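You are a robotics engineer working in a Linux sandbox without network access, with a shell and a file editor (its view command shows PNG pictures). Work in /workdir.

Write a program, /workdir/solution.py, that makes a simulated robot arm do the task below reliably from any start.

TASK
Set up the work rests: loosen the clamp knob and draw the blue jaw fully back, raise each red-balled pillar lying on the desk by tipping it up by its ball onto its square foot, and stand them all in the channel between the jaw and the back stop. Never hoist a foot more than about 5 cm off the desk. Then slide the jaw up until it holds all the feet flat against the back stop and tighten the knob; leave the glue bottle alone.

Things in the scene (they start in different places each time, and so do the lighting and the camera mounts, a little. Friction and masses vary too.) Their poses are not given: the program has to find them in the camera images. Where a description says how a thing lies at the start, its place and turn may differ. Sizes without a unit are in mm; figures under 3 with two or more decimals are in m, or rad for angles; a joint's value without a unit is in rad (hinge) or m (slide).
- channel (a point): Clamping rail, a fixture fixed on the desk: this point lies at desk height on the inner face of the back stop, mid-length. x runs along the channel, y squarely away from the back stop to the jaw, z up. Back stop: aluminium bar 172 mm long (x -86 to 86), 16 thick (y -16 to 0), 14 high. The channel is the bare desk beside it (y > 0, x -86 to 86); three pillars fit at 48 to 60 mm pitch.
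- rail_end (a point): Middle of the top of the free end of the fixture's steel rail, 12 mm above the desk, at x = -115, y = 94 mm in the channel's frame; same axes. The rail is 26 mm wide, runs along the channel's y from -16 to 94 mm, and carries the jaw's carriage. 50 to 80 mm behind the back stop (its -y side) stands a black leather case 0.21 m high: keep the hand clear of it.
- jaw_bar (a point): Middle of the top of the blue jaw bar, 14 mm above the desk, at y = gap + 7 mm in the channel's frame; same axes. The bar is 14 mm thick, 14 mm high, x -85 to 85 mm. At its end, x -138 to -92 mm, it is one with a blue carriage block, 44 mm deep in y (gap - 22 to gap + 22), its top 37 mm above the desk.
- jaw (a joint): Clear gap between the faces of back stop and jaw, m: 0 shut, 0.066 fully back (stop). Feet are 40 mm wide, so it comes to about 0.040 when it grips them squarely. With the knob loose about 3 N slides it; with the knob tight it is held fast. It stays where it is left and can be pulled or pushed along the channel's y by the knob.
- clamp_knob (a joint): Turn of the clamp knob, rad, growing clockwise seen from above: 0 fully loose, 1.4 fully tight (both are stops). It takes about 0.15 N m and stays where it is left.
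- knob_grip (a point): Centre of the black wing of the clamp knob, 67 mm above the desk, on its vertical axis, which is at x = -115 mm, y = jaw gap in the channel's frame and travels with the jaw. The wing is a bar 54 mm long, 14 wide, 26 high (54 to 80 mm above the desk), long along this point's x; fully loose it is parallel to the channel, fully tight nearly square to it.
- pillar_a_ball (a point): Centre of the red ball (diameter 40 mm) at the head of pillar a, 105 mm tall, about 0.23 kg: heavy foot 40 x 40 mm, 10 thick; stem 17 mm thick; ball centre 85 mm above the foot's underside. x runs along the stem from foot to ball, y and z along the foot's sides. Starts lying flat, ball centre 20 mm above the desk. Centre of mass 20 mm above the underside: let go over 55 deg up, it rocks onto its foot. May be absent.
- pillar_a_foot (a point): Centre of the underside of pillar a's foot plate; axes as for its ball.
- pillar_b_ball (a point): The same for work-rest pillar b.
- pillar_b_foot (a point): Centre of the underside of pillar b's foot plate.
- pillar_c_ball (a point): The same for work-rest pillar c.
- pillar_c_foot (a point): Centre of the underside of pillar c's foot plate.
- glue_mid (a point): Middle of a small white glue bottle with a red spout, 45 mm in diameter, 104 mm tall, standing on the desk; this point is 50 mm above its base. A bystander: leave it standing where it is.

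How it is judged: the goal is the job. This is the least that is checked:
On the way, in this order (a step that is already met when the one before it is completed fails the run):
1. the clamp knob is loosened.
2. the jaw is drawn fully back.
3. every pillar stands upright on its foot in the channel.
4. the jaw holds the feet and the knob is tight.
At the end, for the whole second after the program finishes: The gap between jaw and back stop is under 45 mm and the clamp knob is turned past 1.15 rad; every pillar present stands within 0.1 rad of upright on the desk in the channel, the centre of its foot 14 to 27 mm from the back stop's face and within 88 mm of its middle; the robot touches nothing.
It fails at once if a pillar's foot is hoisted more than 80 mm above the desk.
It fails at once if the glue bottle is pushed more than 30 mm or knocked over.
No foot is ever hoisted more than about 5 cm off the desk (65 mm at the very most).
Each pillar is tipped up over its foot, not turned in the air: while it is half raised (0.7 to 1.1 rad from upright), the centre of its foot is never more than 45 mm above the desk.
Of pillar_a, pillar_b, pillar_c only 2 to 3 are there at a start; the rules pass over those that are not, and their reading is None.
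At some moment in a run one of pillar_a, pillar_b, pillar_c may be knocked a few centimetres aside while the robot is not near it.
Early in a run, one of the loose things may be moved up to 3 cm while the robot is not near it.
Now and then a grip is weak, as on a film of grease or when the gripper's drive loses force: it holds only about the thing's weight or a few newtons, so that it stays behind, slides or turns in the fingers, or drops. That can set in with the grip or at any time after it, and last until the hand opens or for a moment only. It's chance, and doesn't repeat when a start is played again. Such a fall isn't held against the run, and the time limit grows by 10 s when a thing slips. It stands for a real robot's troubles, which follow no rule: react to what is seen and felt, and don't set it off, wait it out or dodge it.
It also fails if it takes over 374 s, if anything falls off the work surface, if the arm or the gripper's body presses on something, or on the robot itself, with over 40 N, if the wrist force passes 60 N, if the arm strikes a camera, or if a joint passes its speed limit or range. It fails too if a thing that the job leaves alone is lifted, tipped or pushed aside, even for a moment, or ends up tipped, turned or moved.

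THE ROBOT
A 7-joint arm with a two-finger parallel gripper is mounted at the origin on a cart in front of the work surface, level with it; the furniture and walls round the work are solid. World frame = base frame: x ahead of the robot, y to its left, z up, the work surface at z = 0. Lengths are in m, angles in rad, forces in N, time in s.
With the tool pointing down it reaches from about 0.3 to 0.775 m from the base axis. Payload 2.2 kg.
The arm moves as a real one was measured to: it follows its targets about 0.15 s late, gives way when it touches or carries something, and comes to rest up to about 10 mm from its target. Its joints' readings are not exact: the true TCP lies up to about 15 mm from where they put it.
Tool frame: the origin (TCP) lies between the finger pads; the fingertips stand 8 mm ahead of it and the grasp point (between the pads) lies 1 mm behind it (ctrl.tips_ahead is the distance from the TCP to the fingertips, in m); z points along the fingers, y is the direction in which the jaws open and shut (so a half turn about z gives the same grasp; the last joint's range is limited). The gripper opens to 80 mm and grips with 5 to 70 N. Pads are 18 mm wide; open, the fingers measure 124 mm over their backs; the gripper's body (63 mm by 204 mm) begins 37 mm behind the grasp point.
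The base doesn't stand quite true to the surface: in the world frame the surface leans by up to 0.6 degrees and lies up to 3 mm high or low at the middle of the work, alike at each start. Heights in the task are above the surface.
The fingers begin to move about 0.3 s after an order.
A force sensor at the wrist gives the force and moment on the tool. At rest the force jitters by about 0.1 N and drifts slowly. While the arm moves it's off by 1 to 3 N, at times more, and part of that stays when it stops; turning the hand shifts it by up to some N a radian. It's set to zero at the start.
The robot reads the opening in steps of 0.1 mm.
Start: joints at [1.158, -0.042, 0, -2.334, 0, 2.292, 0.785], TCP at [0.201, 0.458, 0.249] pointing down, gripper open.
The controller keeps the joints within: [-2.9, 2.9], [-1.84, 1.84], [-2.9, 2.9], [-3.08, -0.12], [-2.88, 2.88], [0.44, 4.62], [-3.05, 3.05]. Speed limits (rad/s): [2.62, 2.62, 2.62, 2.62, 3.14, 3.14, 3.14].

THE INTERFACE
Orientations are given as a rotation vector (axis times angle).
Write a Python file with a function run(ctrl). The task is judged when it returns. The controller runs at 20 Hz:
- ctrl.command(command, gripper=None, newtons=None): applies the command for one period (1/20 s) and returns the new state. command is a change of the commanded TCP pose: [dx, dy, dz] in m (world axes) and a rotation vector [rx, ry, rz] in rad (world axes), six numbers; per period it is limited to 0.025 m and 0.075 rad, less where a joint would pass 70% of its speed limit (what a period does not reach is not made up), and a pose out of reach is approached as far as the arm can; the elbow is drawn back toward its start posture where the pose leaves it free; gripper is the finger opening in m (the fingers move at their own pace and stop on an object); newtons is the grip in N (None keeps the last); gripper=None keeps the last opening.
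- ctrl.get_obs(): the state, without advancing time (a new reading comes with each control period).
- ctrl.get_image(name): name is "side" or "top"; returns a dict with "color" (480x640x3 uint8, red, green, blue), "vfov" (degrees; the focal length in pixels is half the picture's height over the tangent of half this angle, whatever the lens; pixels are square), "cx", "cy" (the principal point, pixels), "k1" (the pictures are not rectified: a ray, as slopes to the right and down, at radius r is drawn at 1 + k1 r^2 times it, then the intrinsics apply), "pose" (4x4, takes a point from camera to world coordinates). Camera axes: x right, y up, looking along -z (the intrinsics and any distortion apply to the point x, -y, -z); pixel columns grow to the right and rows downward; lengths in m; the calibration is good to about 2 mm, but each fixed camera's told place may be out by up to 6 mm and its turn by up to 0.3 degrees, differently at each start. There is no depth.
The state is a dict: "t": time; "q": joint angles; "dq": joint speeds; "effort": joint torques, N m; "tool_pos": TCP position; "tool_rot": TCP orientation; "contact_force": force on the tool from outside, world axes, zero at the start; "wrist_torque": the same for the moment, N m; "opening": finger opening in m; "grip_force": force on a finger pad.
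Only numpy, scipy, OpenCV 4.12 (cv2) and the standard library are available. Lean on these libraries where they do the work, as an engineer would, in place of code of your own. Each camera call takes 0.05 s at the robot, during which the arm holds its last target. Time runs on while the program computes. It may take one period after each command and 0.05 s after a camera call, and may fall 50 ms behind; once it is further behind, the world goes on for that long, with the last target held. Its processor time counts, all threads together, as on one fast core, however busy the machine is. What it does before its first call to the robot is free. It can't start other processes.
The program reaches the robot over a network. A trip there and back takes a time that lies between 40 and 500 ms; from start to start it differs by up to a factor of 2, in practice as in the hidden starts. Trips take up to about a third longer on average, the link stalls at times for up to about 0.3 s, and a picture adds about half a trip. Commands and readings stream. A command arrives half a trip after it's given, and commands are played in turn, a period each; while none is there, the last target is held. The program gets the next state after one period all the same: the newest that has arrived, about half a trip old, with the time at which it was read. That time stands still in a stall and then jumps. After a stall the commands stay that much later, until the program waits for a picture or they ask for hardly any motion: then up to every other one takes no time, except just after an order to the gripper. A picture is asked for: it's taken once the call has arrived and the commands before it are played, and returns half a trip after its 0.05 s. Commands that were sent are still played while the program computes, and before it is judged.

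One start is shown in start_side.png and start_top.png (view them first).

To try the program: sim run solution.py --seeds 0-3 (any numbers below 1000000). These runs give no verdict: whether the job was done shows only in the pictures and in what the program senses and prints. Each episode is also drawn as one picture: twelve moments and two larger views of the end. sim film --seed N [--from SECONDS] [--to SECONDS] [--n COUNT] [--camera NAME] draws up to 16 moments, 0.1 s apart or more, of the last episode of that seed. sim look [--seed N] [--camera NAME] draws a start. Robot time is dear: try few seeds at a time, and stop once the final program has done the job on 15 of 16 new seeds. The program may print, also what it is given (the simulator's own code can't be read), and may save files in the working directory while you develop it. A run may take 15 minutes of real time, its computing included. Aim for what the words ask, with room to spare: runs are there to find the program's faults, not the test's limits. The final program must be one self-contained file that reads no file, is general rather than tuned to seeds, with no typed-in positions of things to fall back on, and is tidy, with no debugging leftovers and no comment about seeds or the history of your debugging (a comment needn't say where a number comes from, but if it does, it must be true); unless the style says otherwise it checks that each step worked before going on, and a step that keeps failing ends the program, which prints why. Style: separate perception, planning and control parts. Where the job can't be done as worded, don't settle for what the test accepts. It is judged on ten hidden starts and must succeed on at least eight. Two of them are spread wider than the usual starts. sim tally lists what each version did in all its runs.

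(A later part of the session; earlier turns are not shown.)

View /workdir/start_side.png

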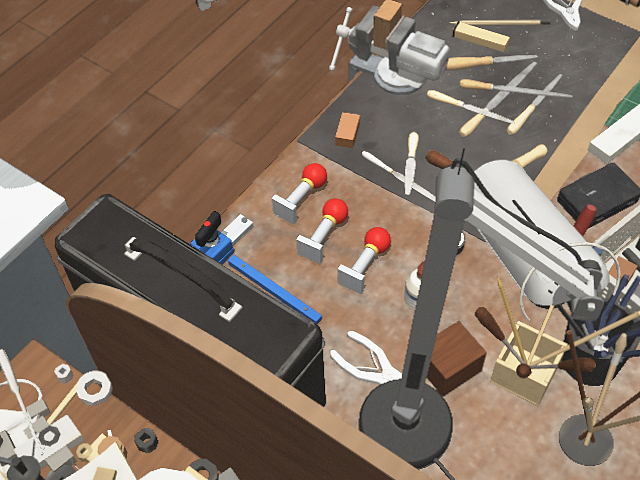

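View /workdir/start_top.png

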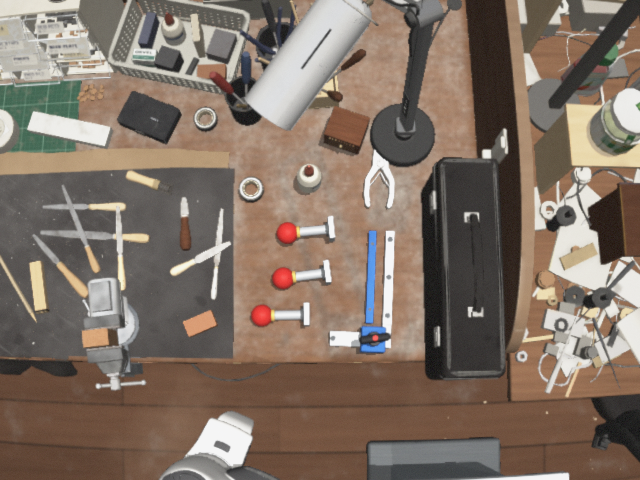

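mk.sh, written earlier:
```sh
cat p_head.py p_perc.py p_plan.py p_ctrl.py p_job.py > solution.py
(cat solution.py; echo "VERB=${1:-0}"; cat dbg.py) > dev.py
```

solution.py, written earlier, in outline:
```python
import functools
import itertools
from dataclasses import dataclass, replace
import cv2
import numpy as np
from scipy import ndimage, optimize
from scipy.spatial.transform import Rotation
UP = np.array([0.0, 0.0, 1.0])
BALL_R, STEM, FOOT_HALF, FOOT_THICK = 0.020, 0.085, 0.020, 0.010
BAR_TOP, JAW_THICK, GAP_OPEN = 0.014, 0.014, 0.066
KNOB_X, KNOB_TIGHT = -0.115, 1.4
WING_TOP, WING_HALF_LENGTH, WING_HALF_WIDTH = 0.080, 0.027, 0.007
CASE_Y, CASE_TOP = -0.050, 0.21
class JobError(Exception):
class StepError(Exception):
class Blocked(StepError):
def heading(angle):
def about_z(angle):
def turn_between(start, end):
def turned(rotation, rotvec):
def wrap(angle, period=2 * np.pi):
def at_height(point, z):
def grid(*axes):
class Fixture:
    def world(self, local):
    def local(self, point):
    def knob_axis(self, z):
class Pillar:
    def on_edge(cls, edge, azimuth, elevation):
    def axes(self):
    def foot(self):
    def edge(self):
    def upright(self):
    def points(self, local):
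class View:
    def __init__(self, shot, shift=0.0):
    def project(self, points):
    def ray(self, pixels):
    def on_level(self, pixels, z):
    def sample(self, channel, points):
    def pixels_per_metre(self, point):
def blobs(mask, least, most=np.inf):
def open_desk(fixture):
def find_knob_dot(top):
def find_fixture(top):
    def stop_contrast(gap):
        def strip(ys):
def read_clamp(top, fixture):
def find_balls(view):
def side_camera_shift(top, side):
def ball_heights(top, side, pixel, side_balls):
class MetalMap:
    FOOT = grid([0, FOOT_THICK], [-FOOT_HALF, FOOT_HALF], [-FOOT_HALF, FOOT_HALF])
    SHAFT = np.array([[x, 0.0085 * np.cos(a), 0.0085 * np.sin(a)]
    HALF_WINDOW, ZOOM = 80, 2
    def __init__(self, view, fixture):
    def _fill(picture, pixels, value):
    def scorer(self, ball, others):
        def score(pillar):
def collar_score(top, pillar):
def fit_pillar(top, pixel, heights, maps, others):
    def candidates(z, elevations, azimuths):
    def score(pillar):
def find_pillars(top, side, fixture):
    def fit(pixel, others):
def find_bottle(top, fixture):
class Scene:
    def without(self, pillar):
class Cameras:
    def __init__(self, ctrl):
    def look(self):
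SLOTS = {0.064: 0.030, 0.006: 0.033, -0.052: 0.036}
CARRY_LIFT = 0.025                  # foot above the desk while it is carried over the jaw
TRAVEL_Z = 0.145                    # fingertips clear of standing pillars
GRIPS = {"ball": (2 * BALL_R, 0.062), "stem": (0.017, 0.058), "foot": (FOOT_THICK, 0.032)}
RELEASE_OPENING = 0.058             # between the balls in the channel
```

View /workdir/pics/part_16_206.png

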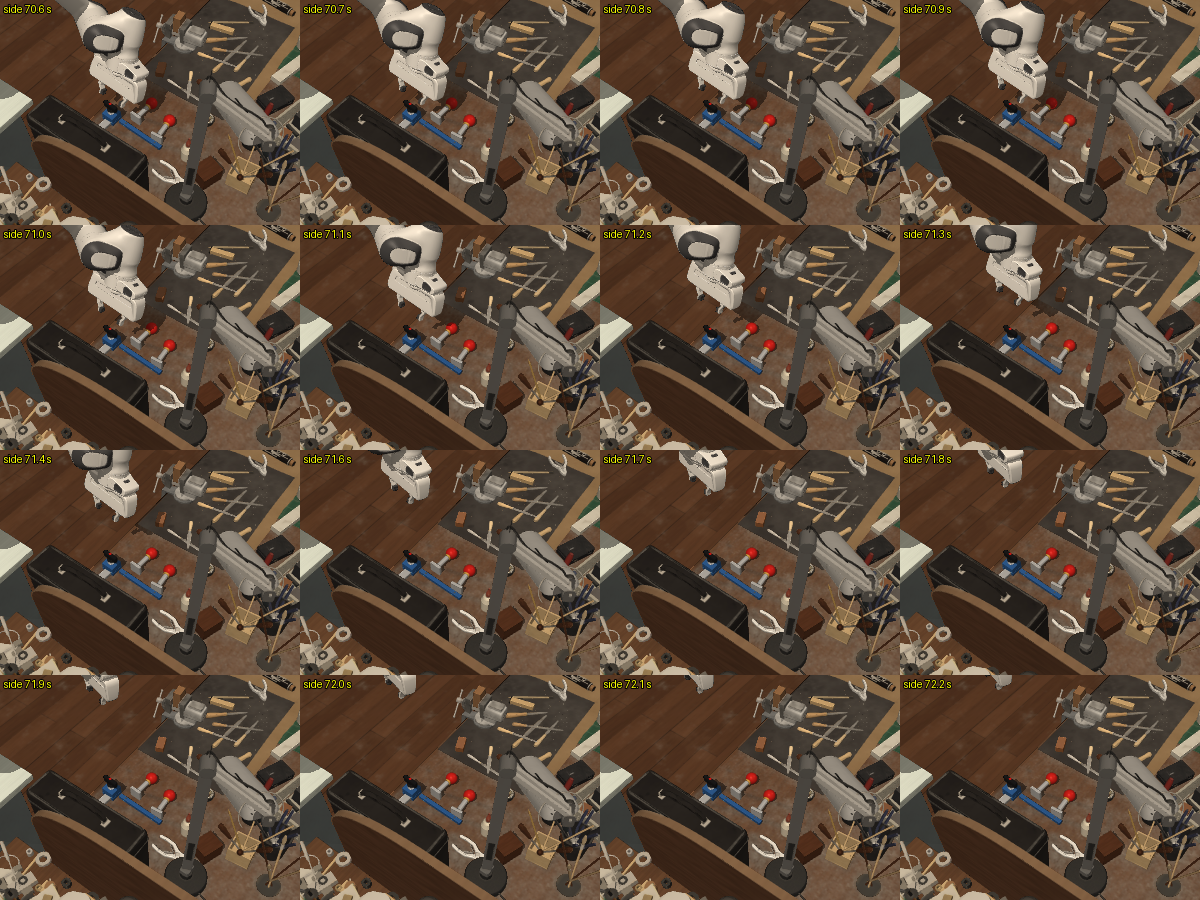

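```bash
cd /workdir && sim film --seed 206 --from 56 --to 71 --n 16 --camera side; cat > e3.py <<'E'
from solution import *
import pickle
L,I=pickle.load(open('data/r_247195252.pkl','rb')); T=[]
for k in (0,3):
    top=View(I[k]['top']); fx=find_fixture(View(I[0]['top'])); print(fx.world([KNOB_X,0,0]),fx.yaw)
    g=grid(np.arange(.62,.33,-.0005),np.arange(.55,.12,-.0005),[0]); px=top.project(g).astype(np.float32).reshape(580,-1,2)
    im=cv2.remap(I[k]['top']['color'][...,::-1].copy(),px[...,0],px[...,1],1)
    for x in np.arange(.36,.5,.02): cv2.putText(im,f'-{x:.2f}',(0,int((.62-x)*2000)+4),0,.5,(255,255,255))
    T.append(im)
cv2.imwrite('m.png',np.hstack(T))
E
python3 e3.py
```

View /workdir/m.png

View /workdir/pics/part_17_206.png

```text
picture: /workdir/pics/part_17_206.png
[0.42447372 0.18827946 0.        ] -0.04797311470013158
[0.42447372 0.18827946 0.        ] -0.04797311470013158
```

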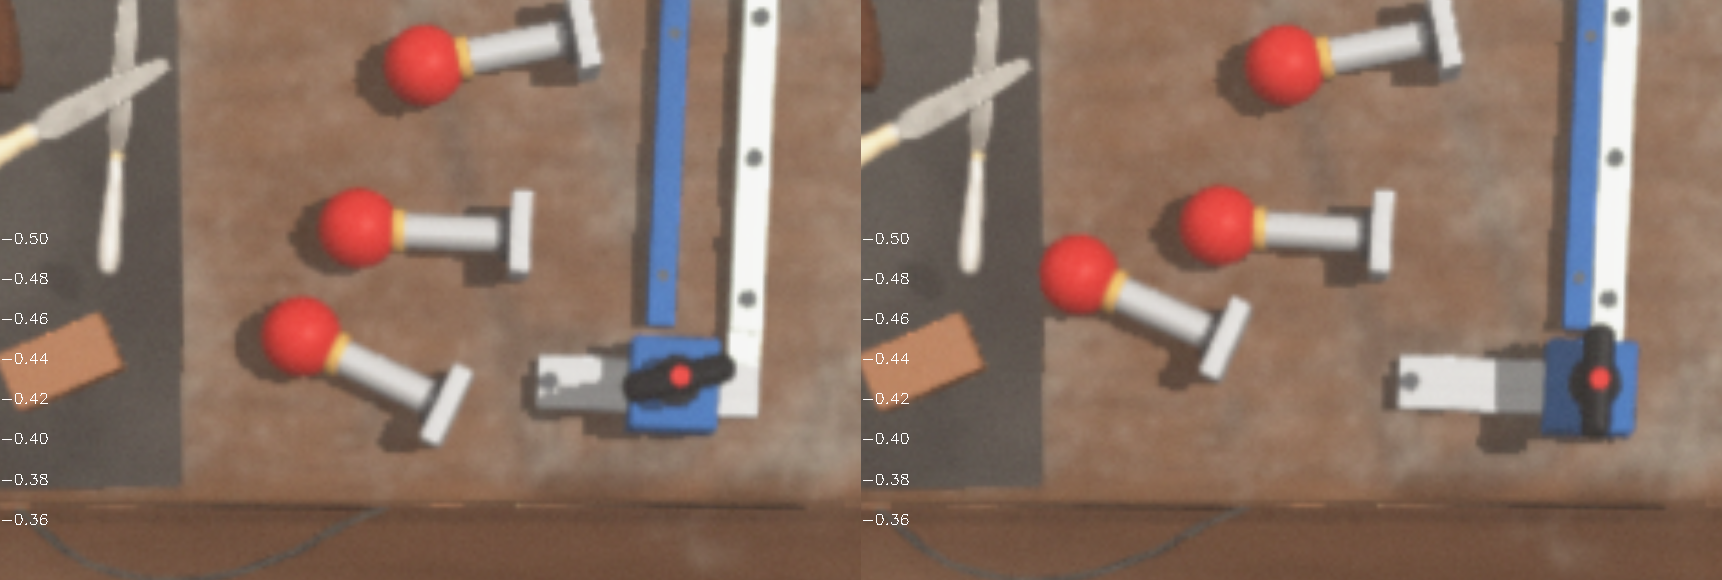

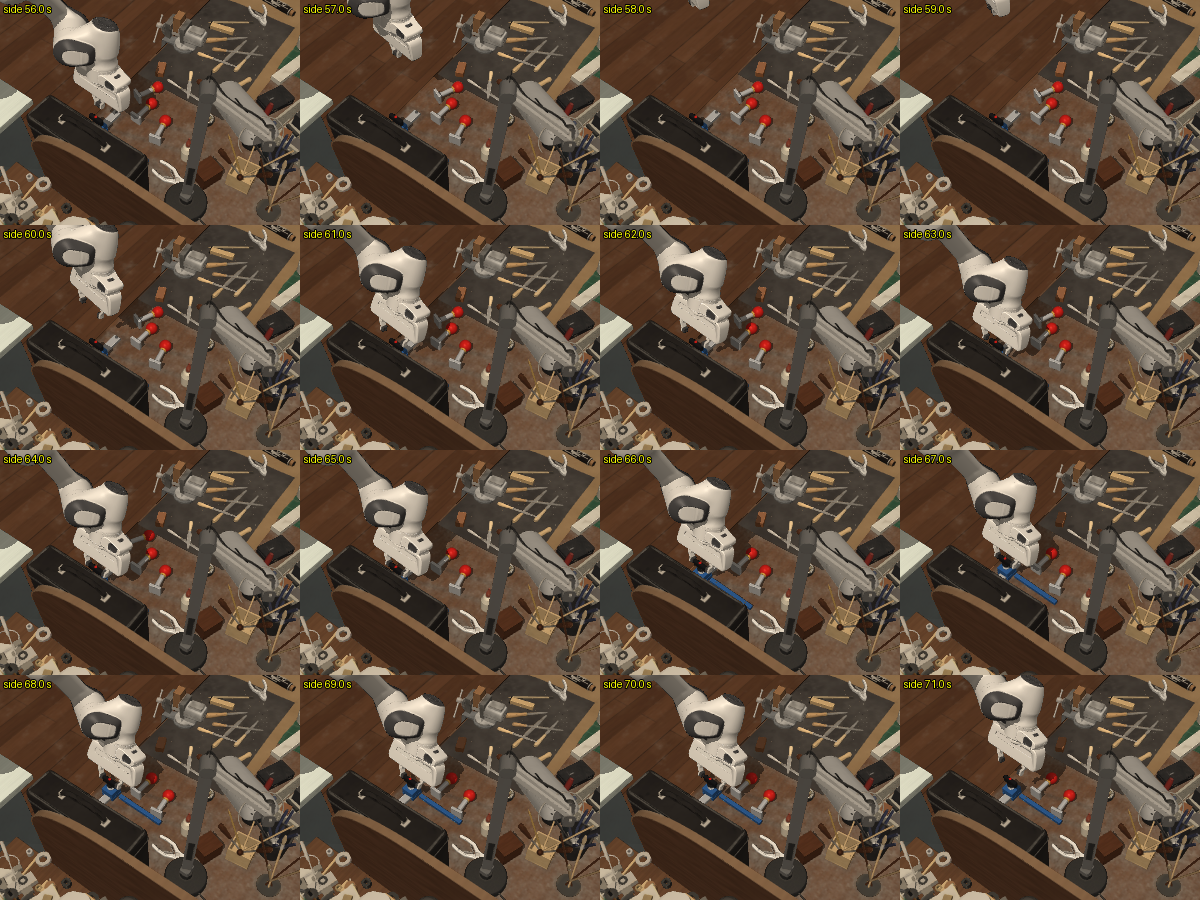

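```bash
cd /workdir && sim film --seed 206 --from 63.8 --to 64.9 --n 12 --camera top; sim film --seed 206 --from 63.8 --to 64.9 --n 12 --camera side; python3 -c "
import cv2,numpy as np
a=cv2.imread('pics/part_18_206.png');b=cv2.imread('pics/part_19_206.png');print(a.shape)
h=a.shape[0]//3;w=a.shape[1]//4
A=[a[r*h:(r+1)*h,c*w:(c+1)*w][int(.5*h):int(.9*h),int(.3*w):int(.6*w)] for r in range(3) for c in range(4)]
B=[b[r*h:(r+1)*h,c*w:(c+1)*w][int(.2*h):int(.6*h),int(.33*w):int(.33*w)+A[0].shape[1]] for r in range(3) for c in range(4)]
cv2.imwrite('m.png',cv2.resize(np.vstack([np.hstack(A[:6]),np.hstack(B[:6]),np.hstack(A[6:]),np.hstack(B[6:])]),None,fx=2.6,fy=2.6,interpolation=cv2.INTER_CUBIC))"
```

View /workdir/m.png

```text
picture: /workdir/pics/part_18_206.png
picture: /workdir/pics/part_19_206.png
(675, 1200, 3)
```

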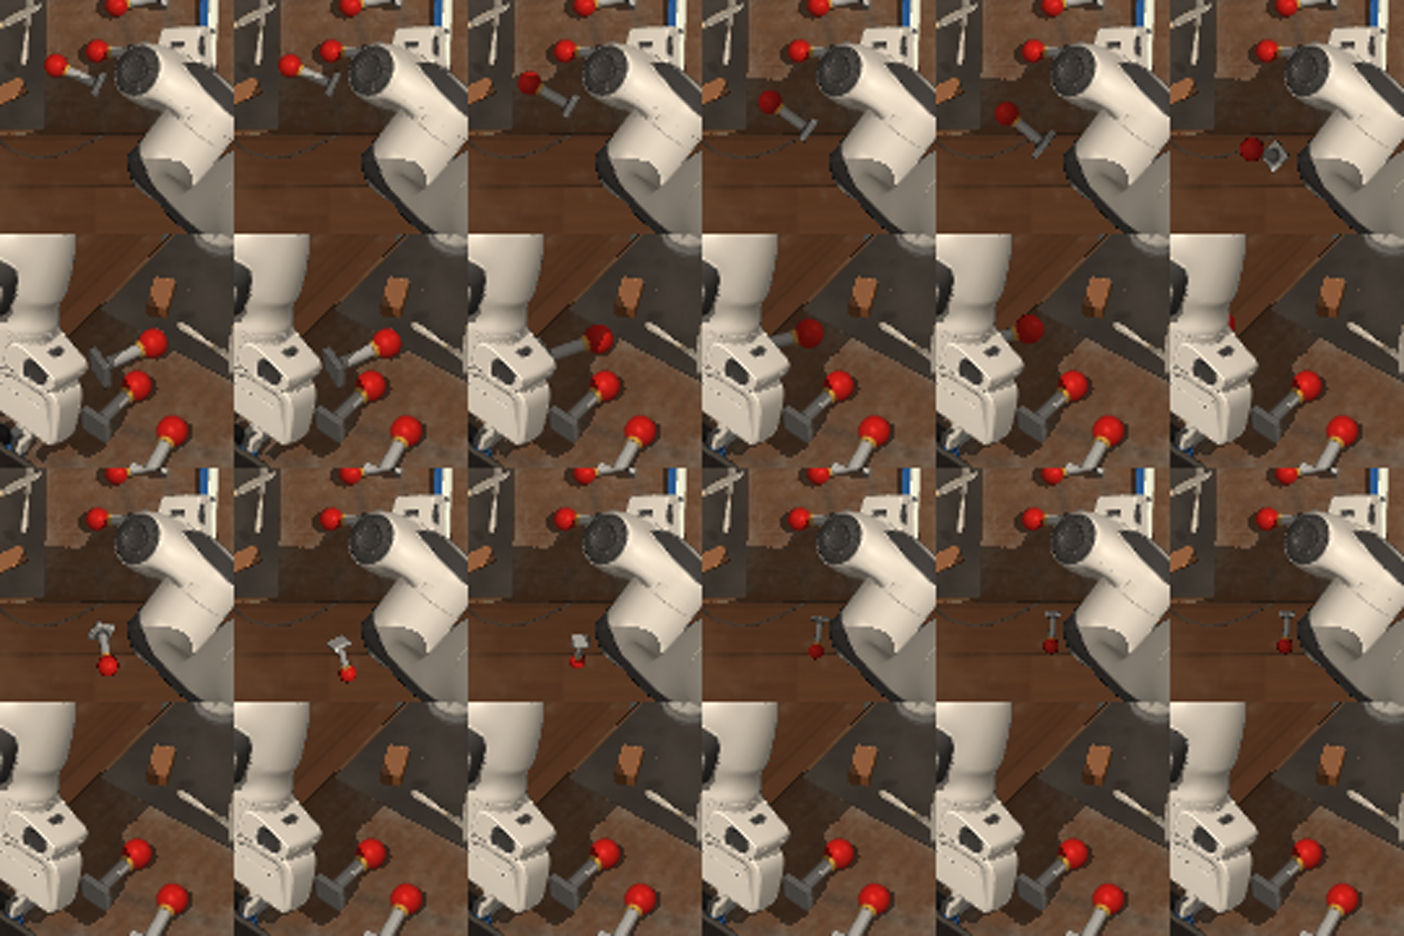

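```bash
cd /workdir && sh mk.sh 0 && awk 'length>120{print FILENAME": "FNR}' solution.py; python3 -m pyflakes solution.py 2>&1 | head; md5sum solution.py; sim run solution.py --seeds 210-213; sim tally | tail -1
```

```text
b272bdd413c8a0d1e9286198db3209d6  solution.py
seed 210: ran (247.12 s, 8.22 s of it while the program computed)
  peaks (forces smoothed over 0.04 s; joint_speed as a share of its limit): {'wrist_N': 23.61, 'joint_speed': 0.46}
  printed:
      0.0 s: secure
     16.3 s: feel
     40.8 s: loosen
     56.1 s: draw
     73.1 s: raise
     92.1 s: carry
    111.8 s: raise
    129.0 s: carry
    150.4 s: drag
    165.9 s: raise
    183.3 s: carry
    206.2 s: close
    222.1 s: tighten
    Done: gap 40.0 mm, knob 1.39 rad, feet at (64, 20), (-50, 21), (6, 21) mm.
seed 211: ran (193.55 s, 4.21 s of it while the program computed)
  peaks (forces smoothed over 0.04 s; joint_speed as a share of its limit): {'wrist_N': 22.83, 'joint_speed': 0.32}
  printed:
      0.0 s: secure
     19.2 s: feel
     44.3 s: loosen
     60.5 s: draw
     77.6 s: raise
     95.3 s: carry
    114.3 s: raise
    132.1 s: carry
    153.2 s: close
    168.5 s: tighten
    Done: gap 39.5 mm, knob 1.37 rad, feet at (60, 20), (6, 20) mm.
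seed 212: ran (209.93 s, 4.5 s of it while the program computed)
  peaks (forces smoothed over 0.04 s; joint_speed as a share of its limit): {'wrist_N': 22.72, 'joint_speed': 0.41}
  printed:
      0.0 s: secure
     12.5 s: secure failed: the fingers closed to 40 mm on the stem
     15.9 s: secure
     35.5 s: feel
     59.9 s: loosen
     75.5 s: draw
     92.2 s: raise
    109.8 s: carry
    130.0 s: raise
    148.7 s: carry
    169.3 s: close
    184.4 s: tighten
    Done: gap 39.8 mm, knob 1.41 rad, feet at (65, 19), (5, 19) mm.
seed 213: ran (177.14 s, 3.92 s of it while the program computed)
  peaks (forces smoothed over 0.04 s; joint_speed as a share of its limit): {'wrist_N': 23.77, 'joint_speed': 0.39}
  printed:
      0.0 s: feel
     24.7 s: loosen
     40.9 s: draw
     58.0 s: raise
     77.7 s: carry
     98.5 s: raise
    117.0 s: carry
    137.7 s: close
    153.1 s: tighten
    Done: gap 40.1 mm, knob 1.37 rad, feet at (65, 20), (6, 20) mm.
seed 210 drawn, picture: /workdir/pics/film_44_210.png
seed 211 drawn, picture: /workdir/pics/film_44_211.png
seed 212 drawn, picture: /workdir/pics/film_44_212.png
seed 213 drawn, picture: /workdir/pics/film_44_213.png
4 run
version 15, solution.py as it stands: 4 runs, on seeds 210-213; peak wrist force 24 N, highest fall 1 mm, largest shift of a thing to be left alone 0 mm
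```

```bash
cd /workdir && sim film --seed 212 --from 0 --to 15 --n 16 --camera side
```

View /workdir/pics/part_20_212.png

```text
picture: /workdir/pics/part_20_212.png
```

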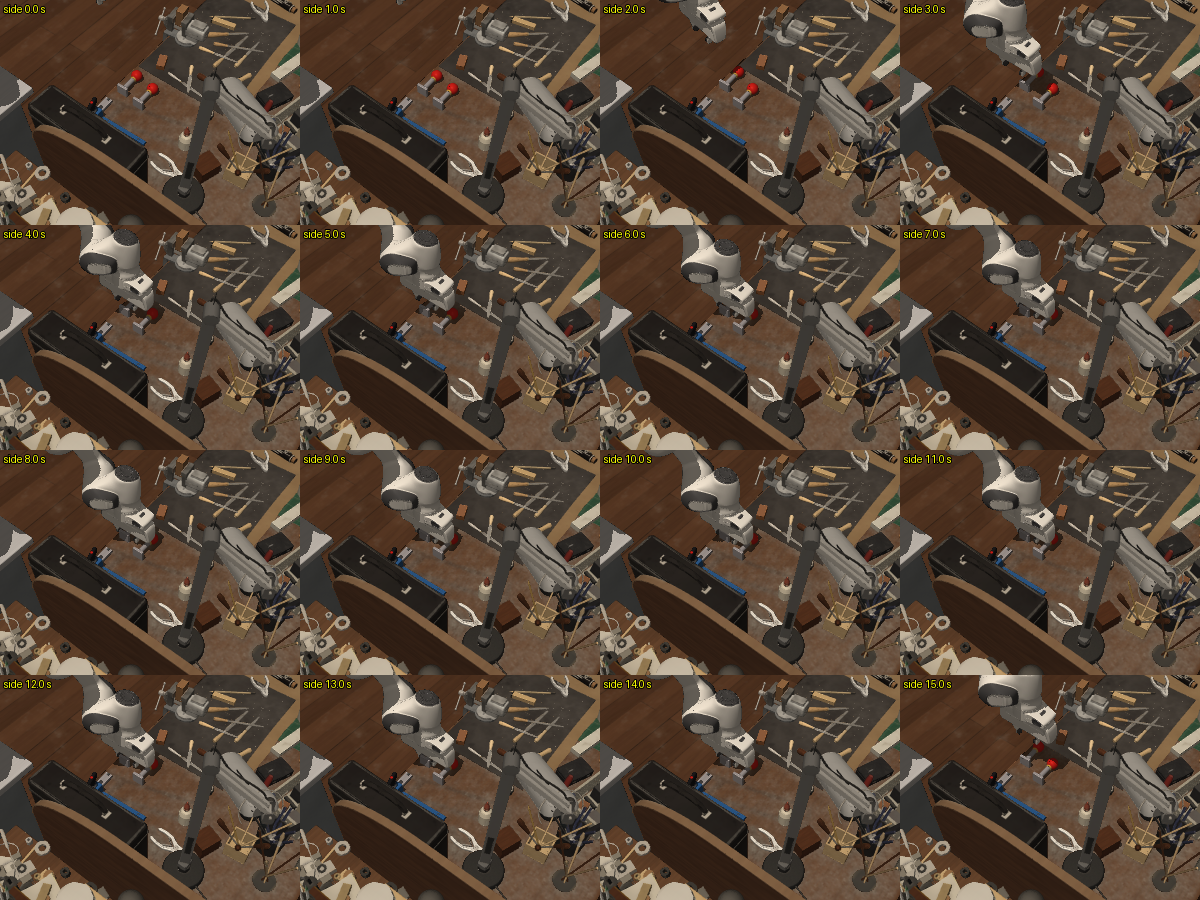

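```bash
cd /workdir && sim run solution.py --seeds 214-217; sim tally | tail -1
```

```text
seed 214: ran (265.42 s, 8.95 s of it while the program computed)
  peaks (forces smoothed over 0.04 s; joint_speed as a share of its limit): {'wrist_N': 23.8, 'joint_speed': 0.37}
  printed:
      0.0 s: secure
     19.2 s: feel
     43.9 s: loosen
     60.3 s: draw
     77.2 s: raise
     95.4 s: carry
    116.1 s: raise
    135.0 s: carry
    154.3 s: drag
    164.4 s: drag failed: the thing slipped from the fingers
    168.8 s: drag
    184.5 s: raise
    202.6 s: carry
    225.1 s: close
    240.8 s: tighten
    Done: gap 40.1 mm, knob 1.39 rad, feet at (64, 20), (6, 20), (-49, 21) mm.
seed 215: ran (197.68 s, 4.78 s of it while the program computed)
  peaks (forces smoothed over 0.04 s; joint_speed as a share of its limit): {'wrist_N': 25.01, 'joint_speed': 0.36}
  printed:
      0.0 s: feel
     25.4 s: loosen
     41.8 s: draw
     58.9 s: raise
     76.9 s: carry
     99.0 s: drag
    117.1 s: raise
    135.5 s: carry
    156.5 s: close
    172.1 s: tighten
    Done: gap 40.2 mm, knob 1.37 rad, feet at (64, 20), (7, 20) mm.
seed 216: ran (232.55 s, 8.57 s of it while the program computed)
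  peaks (forces smoothed over 0.04 s; joint_speed as a share of its limit): {'wrist_N': 23.58, 'joint_speed': 0.37}
  printed:
      0.0 s: feel
     21.7 s: loosen
     36.4 s: draw
     53.2 s: raise
     69.3 s: carry
     88.9 s: raise
    106.6 s: carry
    125.7 s: drag
    132.7 s: drag failed: the fingers landed on something above the ball
    135.8 s: drag
    156.4 s: raise
    174.7 s: carry
    194.1 s: close
    207.6 s: tighten
    Done: gap 40.3 mm, knob 1.38 rad, feet at (57, 20), (6, 20), (-53, 20) mm.
seed 217: ran (226.92 s, 9.86 s of it while the program computed)
  peaks (forces smoothed over 0.04 s; joint_speed as a share of its limit): {'wrist_N': 23.72, 'joint_speed': 0.43}
  printed:
      0.0 s: feel
     23.8 s: loosen
     38.5 s: draw
     53.4 s: raise
     71.7 s: carry
     92.0 s: drag
    109.5 s: raise
    127.3 s: carry
    147.2 s: raise
    166.1 s: carry
    188.0 s: close
    201.7 s: tighten
    Done: gap 39.2 mm, knob 1.38 rad, feet at (63, 20), (5, 20), (-51, 20) mm.
seed 214 drawn, picture: /workdir/pics/film_48_214.png
seed 215 drawn, picture: /workdir/pics/film_48_215.png
seed 216 drawn, picture: /workdir/pics/film_48_216.png
seed 217 drawn, picture: /workdir/pics/film_48_217.png
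4 run
version 15, solution.py as it stands: 8 runs, on seeds 210-217; peak wrist force 25 N, highest fall 1 mm, largest shift of a thing to be left alone 0 mm
```

```bash
cd /workdir && sim run solution.py --seeds 218-221; sim tally | tail -1
```

View /workdir/pics/film_48_216.png

```text
seed 218: ran (176.31 s, 4.21 s of it while the program computed)
  peaks (forces smoothed over 0.04 s; joint_speed as a share of its limit): {'wrist_N': 22.26, 'joint_speed': 0.58}
  printed:
      0.0 s: secure
     15.8 s: feel
     39.8 s: loosen
     53.6 s: draw
     68.0 s: raise
     85.3 s: carry
    103.4 s: raise
    120.3 s: carry
    138.8 s: close
    151.6 s: tighten
    Done: gap 40.1 mm, knob 1.39 rad, feet at (5, 21), (61, 20) mm.
seed 219: ran (251.77 s, 9.88 s of it while the program computed)
  peaks (forces smoothed over 0.04 s; joint_speed as a share of its limit): {'wrist_N': 26.45, 'joint_speed': 0.38}
  printed:
      0.0 s: secure
     19.6 s: feel
     44.8 s: loosen
     61.1 s: draw
     78.7 s: raise
     97.0 s: carry
    119.4 s: raise
    137.5 s: carry
    158.5 s: drag
    173.2 s: raise
    190.7 s: carry
    211.8 s: close
    227.0 s: tighten
    Done: gap 39.3 mm, knob 1.39 rad, feet at (-49, 19), (64, 20), (7, 20) mm.
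seed 220: ran (238.72 s, 9.64 s of it while the program computed)
  peaks (forces smoothed over 0.04 s; joint_speed as a share of its limit): {'wrist_N': 23.38, 'joint_speed': 0.53}
  printed:
      0.0 s: feel
     24.6 s: loosen
     40.6 s: draw
     58.2 s: raise
     75.5 s: carry
     97.2 s: drag
    118.2 s: raise
    137.4 s: carry
    159.0 s: raise
    176.1 s: carry
    198.9 s: close
    214.4 s: tighten
    Done: gap 40.2 mm, knob 1.36 rad, feet at (-50, 20), (63, 20), (6, 20) mm.
seed 221: ran (212.65 s, 4.5 s of it while the program computed)
  peaks (forces smoothed over 0.04 s; joint_speed as a share of its limit): {'wrist_N': 24.75, 'joint_speed': 0.39}
  printed:
      0.0 s: secure
     19.0 s: secure
     37.4 s: feel
     62.4 s: loosen
     78.2 s: draw
     94.8 s: raise
    112.9 s: carry
    132.7 s: raise
    152.4 s: carry
    172.6 s: close
    187.9 s: tighten
    Done: gap 39.7 mm, knob 1.39 rad, feet at (62, 20), (4, 20) mm.
seed 218 drawn, picture: /workdir/pics/film_52_218.png
seed 219 drawn, picture: /workdir/pics/film_52_219.png
seed 220 drawn, picture: /workdir/pics/film_52_220.png
seed 221 drawn, picture: /workdir/pics/film_52_221.png
4 run
version 15, solution.py as it stands: 12 runs, on seeds 210-221; peak wrist force 26 N, highest fall 1 mm, largest shift of a thing to be left alone 0 mm
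```

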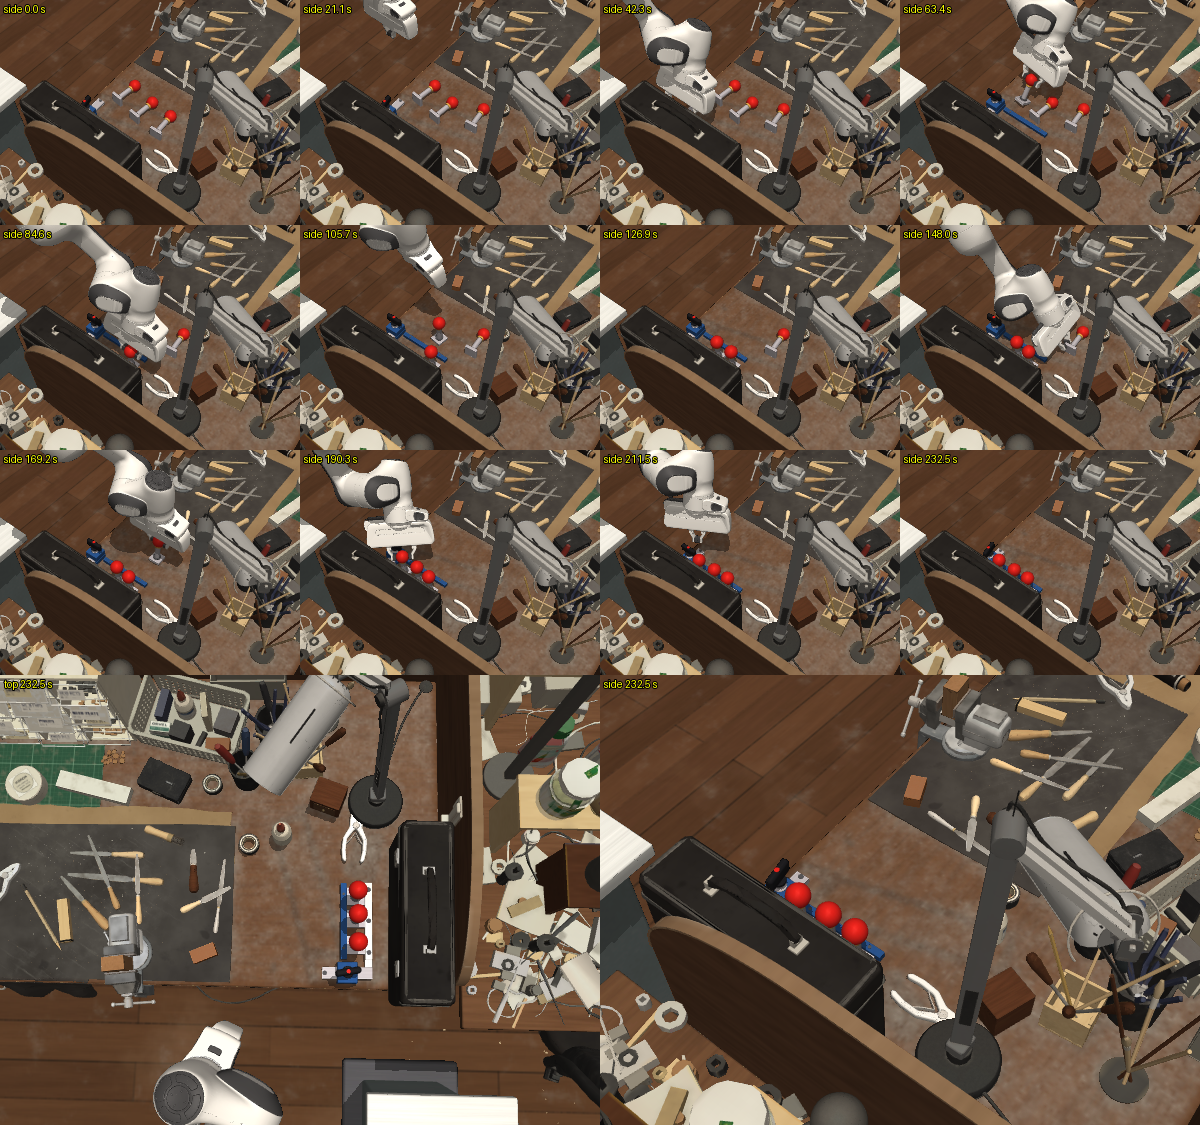

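```bash
cd /workdir && sim run solution.py --seeds 222-225; sim tally | tail -1; md5sum solution.py
```

```text
seed 222: ran (236.42 s, 7.83 s of it while the program computed)
  peaks (forces smoothed over 0.04 s; joint_speed as a share of its limit): {'wrist_N': 23.4, 'joint_speed': 0.4}
  printed:
      0.0 s: secure
     16.8 s: feel
     41.6 s: loosen
     58.5 s: draw
     75.6 s: raise
     95.2 s: carry
    115.3 s: raise
    134.0 s: carry
    154.1 s: raise
    173.9 s: carry
    195.0 s: close
    210.9 s: tighten
    Done: gap 40.2 mm, knob 1.38 rad, feet at (-51, 20), (64, 21), (7, 21) mm.
seed 223: ran (190.2 s, 4.32 s of it while the program computed)
  peaks (forces smoothed over 0.04 s; joint_speed as a share of its limit): {'wrist_N': 23.38, 'joint_speed': 0.41}
  printed:
      0.0 s: secure
     18.4 s: feel
     43.0 s: loosen
     57.7 s: draw
     74.4 s: raise
     91.6 s: carry
    113.0 s: raise
    131.2 s: carry
    149.8 s: close
    164.7 s: tighten
    Done: gap 40.1 mm, knob 1.38 rad, feet at (5, 20), (62, 20) mm.
seed 224: ran (252.04 s, 8.69 s of it while the program computed)
  peaks (forces smoothed over 0.04 s; joint_speed as a share of its limit): {'wrist_N': 23.58, 'joint_speed': 0.46}
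  printed:
      0.0 s: secure
     18.6 s: secure
     34.9 s: feel
     59.8 s: loosen
     77.1 s: draw
     93.9 s: raise
    112.1 s: carry
    134.2 s: raise
    151.5 s: carry
    172.3 s: raise
    191.7 s: carry
    212.8 s: close
    227.9 s: tighten
    Done: gap 39.7 mm, knob 1.37 rad, feet at (5, 20), (-52, 20), (63, 20) mm.
seed 225: ran (212.22 s, 4.92 s of it while the program computed)
  peaks (forces smoothed over 0.04 s; joint_speed as a share of its limit): {'wrist_N': 23.99, 'joint_speed': 0.41}
  printed:
      0.0 s: secure
     16.4 s: secure
     32.7 s: feel
     57.4 s: loosen
     72.3 s: draw
     87.7 s: raise
    103.9 s: carry
    122.2 s: raise
    140.7 s: carry
    150.3 s: carry failed: the thing slipped from the fingers
    154.3 s: carry
    175.3 s: close
    188.2 s: tighten
    Done: gap 39.9 mm, knob 1.38 rad, feet at (62, 20), (4, 20) mm.
seed 222 drawn, picture: /workdir/pics/film_56_222.png
seed 223 drawn, picture: /workdir/pics/film_56_223.png
seed 224 drawn, picture: /workdir/pics/film_56_224.png
seed 225 drawn, picture: /workdir/pics/film_56_225.png
4 run
version 15, solution.py as it stands: 16 runs, on seeds 210-225; peak wrist force 26 N, highest fall 1 mm, largest shift of a thing to be left alone 0 mm
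b272bdd413c8a0d1e9286198db3209d6  solution.py
```

```bash
cd /workdir && python3 -c "
import cv2,numpy as np,glob
T=[]
for n in range(210,226):
    a=cv2.imread(sorted(glob.glob(f'pics/film_*_{n}.png'))[-1]); t=np.hstack([a[800:1020,240:400],a[820:1040,740:940]]); cv2.putText(t,str(n),(2,14),0,.5,(0,255,255)); T.append(t)
cv2.imwrite('m.png',np.vstack([np.hstack(T[i:i+4]) for i in range(0,16,4)]))"; sim film --seed 222 --from 161 --to 171 --n 12 --camera side; grep -n -i "seed\|debug\|open(" solution.py; sed -n '/^# The job/,$p' solution.py | sed -n '95,165p'
```

View /workdir/m.png

View /workdir/pics/part_21_222.png

```text
picture: /workdir/pics/part_21_222.png
        way = pusher_pose(fixture, rotation, -0.75, 0.018, 1) - start
        arm.go_above(start, rotation, 0.0, 0.03)
        arm.lower_to(start, "the knob")
        arm.advance(way / np.linalg.norm(way), np.linalg.norm(way), 22.0)
        arm.wait(0.4)
        arm.relax()
        arm.move(arm.goal - 0.004 * backward)
        arm.rise(0.104)
    spot = fixture.knob_axis(KNOB_GRIP_Z)
    yaw = min(0.55, np.pi / 2 - fixture.knob)
    arm.go_above(spot, hand(fixture.yaw + yaw, KNOB_LEAN), 0.058, 0.033)
    arm.lower_to(spot, "the knob")
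    arm.grip(2 * WING_HALF_WIDTH, 40, "the knob's wing")
    arm.move(arm.goal + 0.008 * backward)
    arm.move(arm.goal, hand(fixture.yaw + np.pi / 2 - KNOB_TIGHT - 0.12, KNOB_LEAN))
    arm.wait(0.8)
    arm.release(0.032)


def take_hold(arm, hold, newtons):
    what = f"the {hold.part}"
    height = 0.045 if hold.tcp[2] < 0.045 else TRAVEL_Z - STEM
    arm.go_above(hold.tcp, hold.rotation, hold.opening, height)
    arm.lower_to(hold.tcp, what)
    arm.grip(hold.width, newtons, what)
    arm.trim = 0.004 * UP       # makes up for the load and the joints' friction


def move_held(arm, holds, speed):
    for start, end in zip(holds, holds[1:]):
        def pose_at(share):
            hold = start.blend(end, share)
            return hold.tcp, hold.rotation
        turn = np.linalg.norm(turn_between(start.rotation, end.rotation))
        arm.follow(pose_at, 0.2 + max(np.linalg.norm(end.tcp - start.tcp) / speed, turn / (5 * speed)))


def secure_pillar(arm, holds):
    """Slides a lying pillar by its stem. This grip forgives the arm's offset, but for its height,
    which is felt on the desk."""
    hold = holds[0]
    arm.go_above(hold.tcp, hold.rotation, hold.opening, 0.045)
    arm.lower_to(hold.tcp + 0.008 * UP, "the stem")
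    desk = arm.touch(-UP, 0.035, "the desk", newtons=3.0)[2] - tip_reach(hold.rotation, -UP)
    arm.shift_offset(desk * UP)
    arm.relax()
    arm.move(hold.tcp)
    arm.settle(0.002, 1.0)
    arm.grip(hold.width, 25, "the stem")
    move_held(arm, holds, 0.045)
    arm.settle(0.003, 1.0, skip=UP)
    arm.release(0.03)


def raise_pillar(arm, holds):
    """Takes a lying pillar lightly by its ball and tips it up with its foot's edge on the desk."""
    take_hold(arm, holds[0], 8)
    move_held(arm, holds, 0.045)
    arm.settle(0.003, 1.0, skip=UP)
    arm.advance(-UP, 0.012, 1.0, speed=0.012)
    arm.release(holds[0].opening)


def drag_pillar(arm, holds):
    """Drags a lying pillar over the desk."""
    take_hold(arm, holds[0], 20)
    move_held(arm, holds, 0.045)
    arm.settle(0.003, 1.0, skip=UP)
    arm.advance(-UP, 0.012, 2.0, speed=0.015)
    arm.release(holds[0].opening)
```

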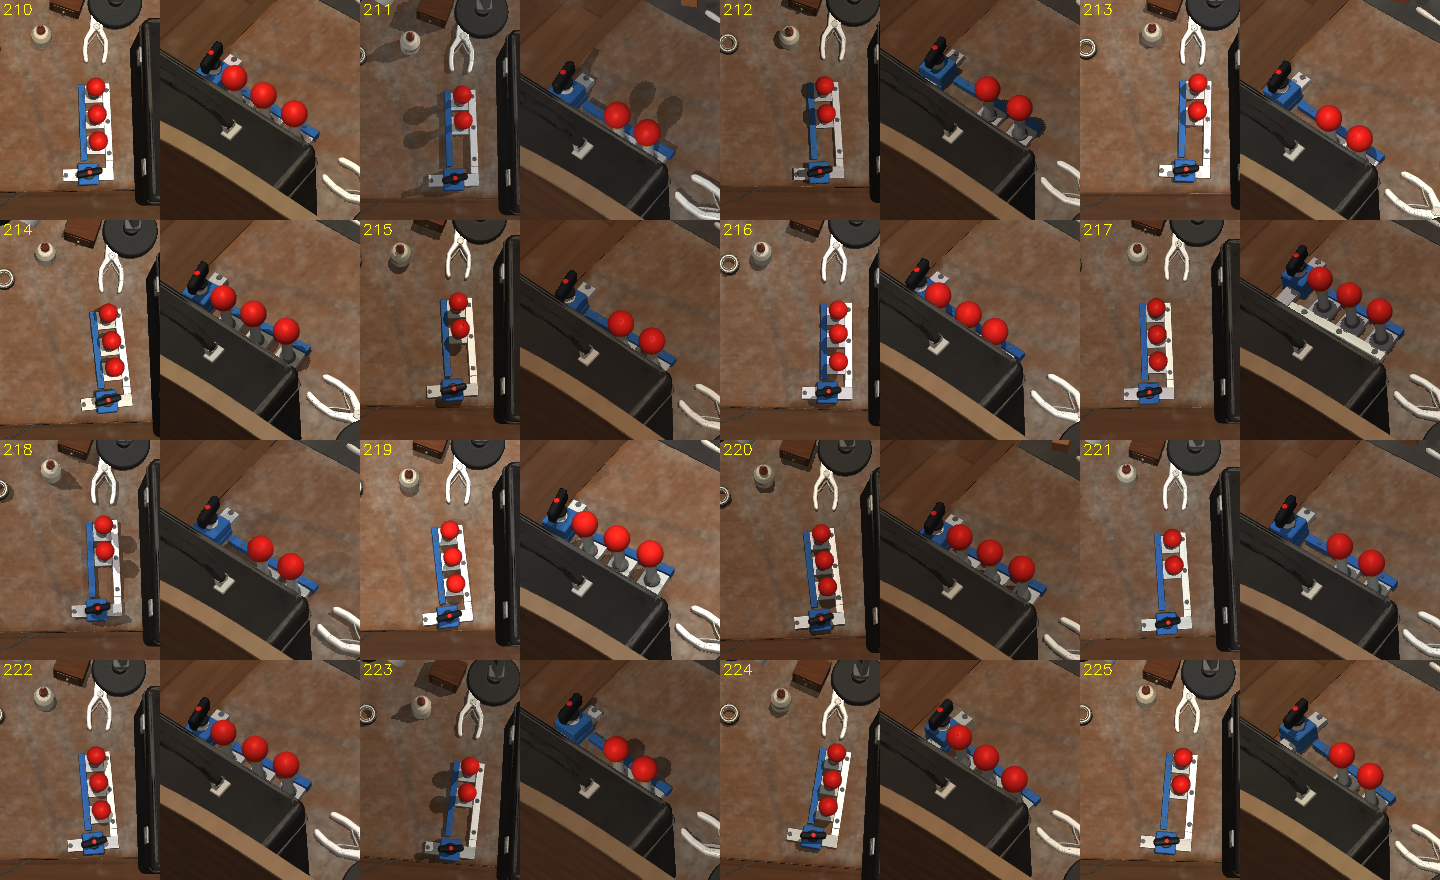

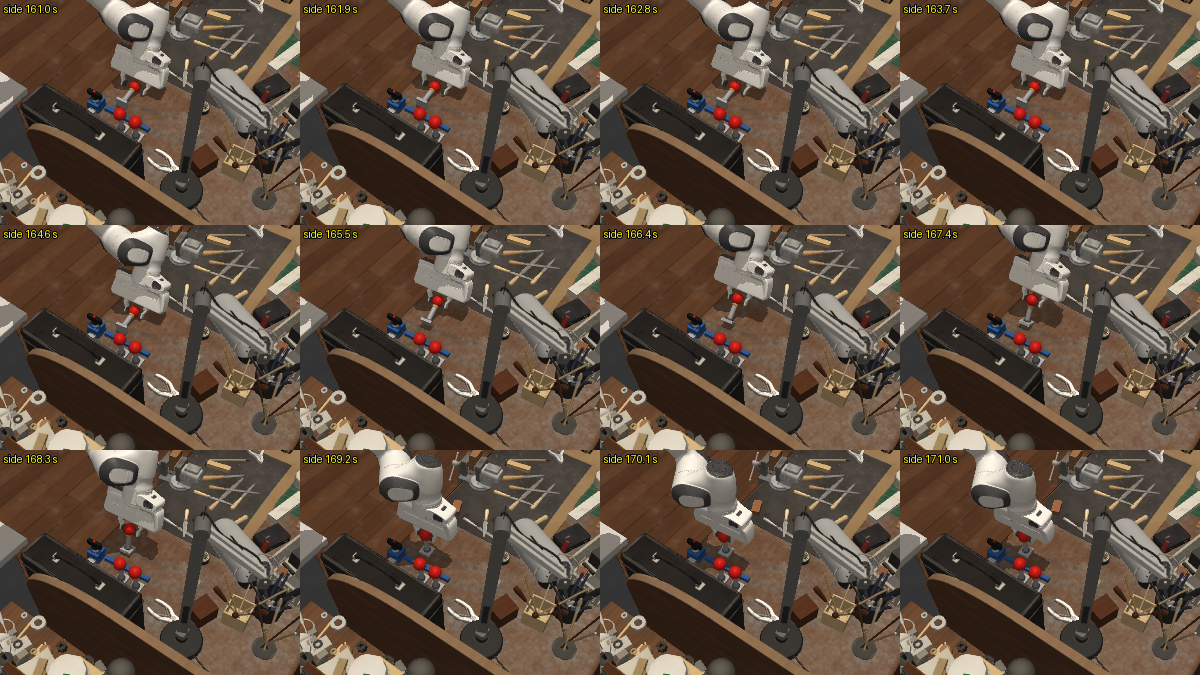

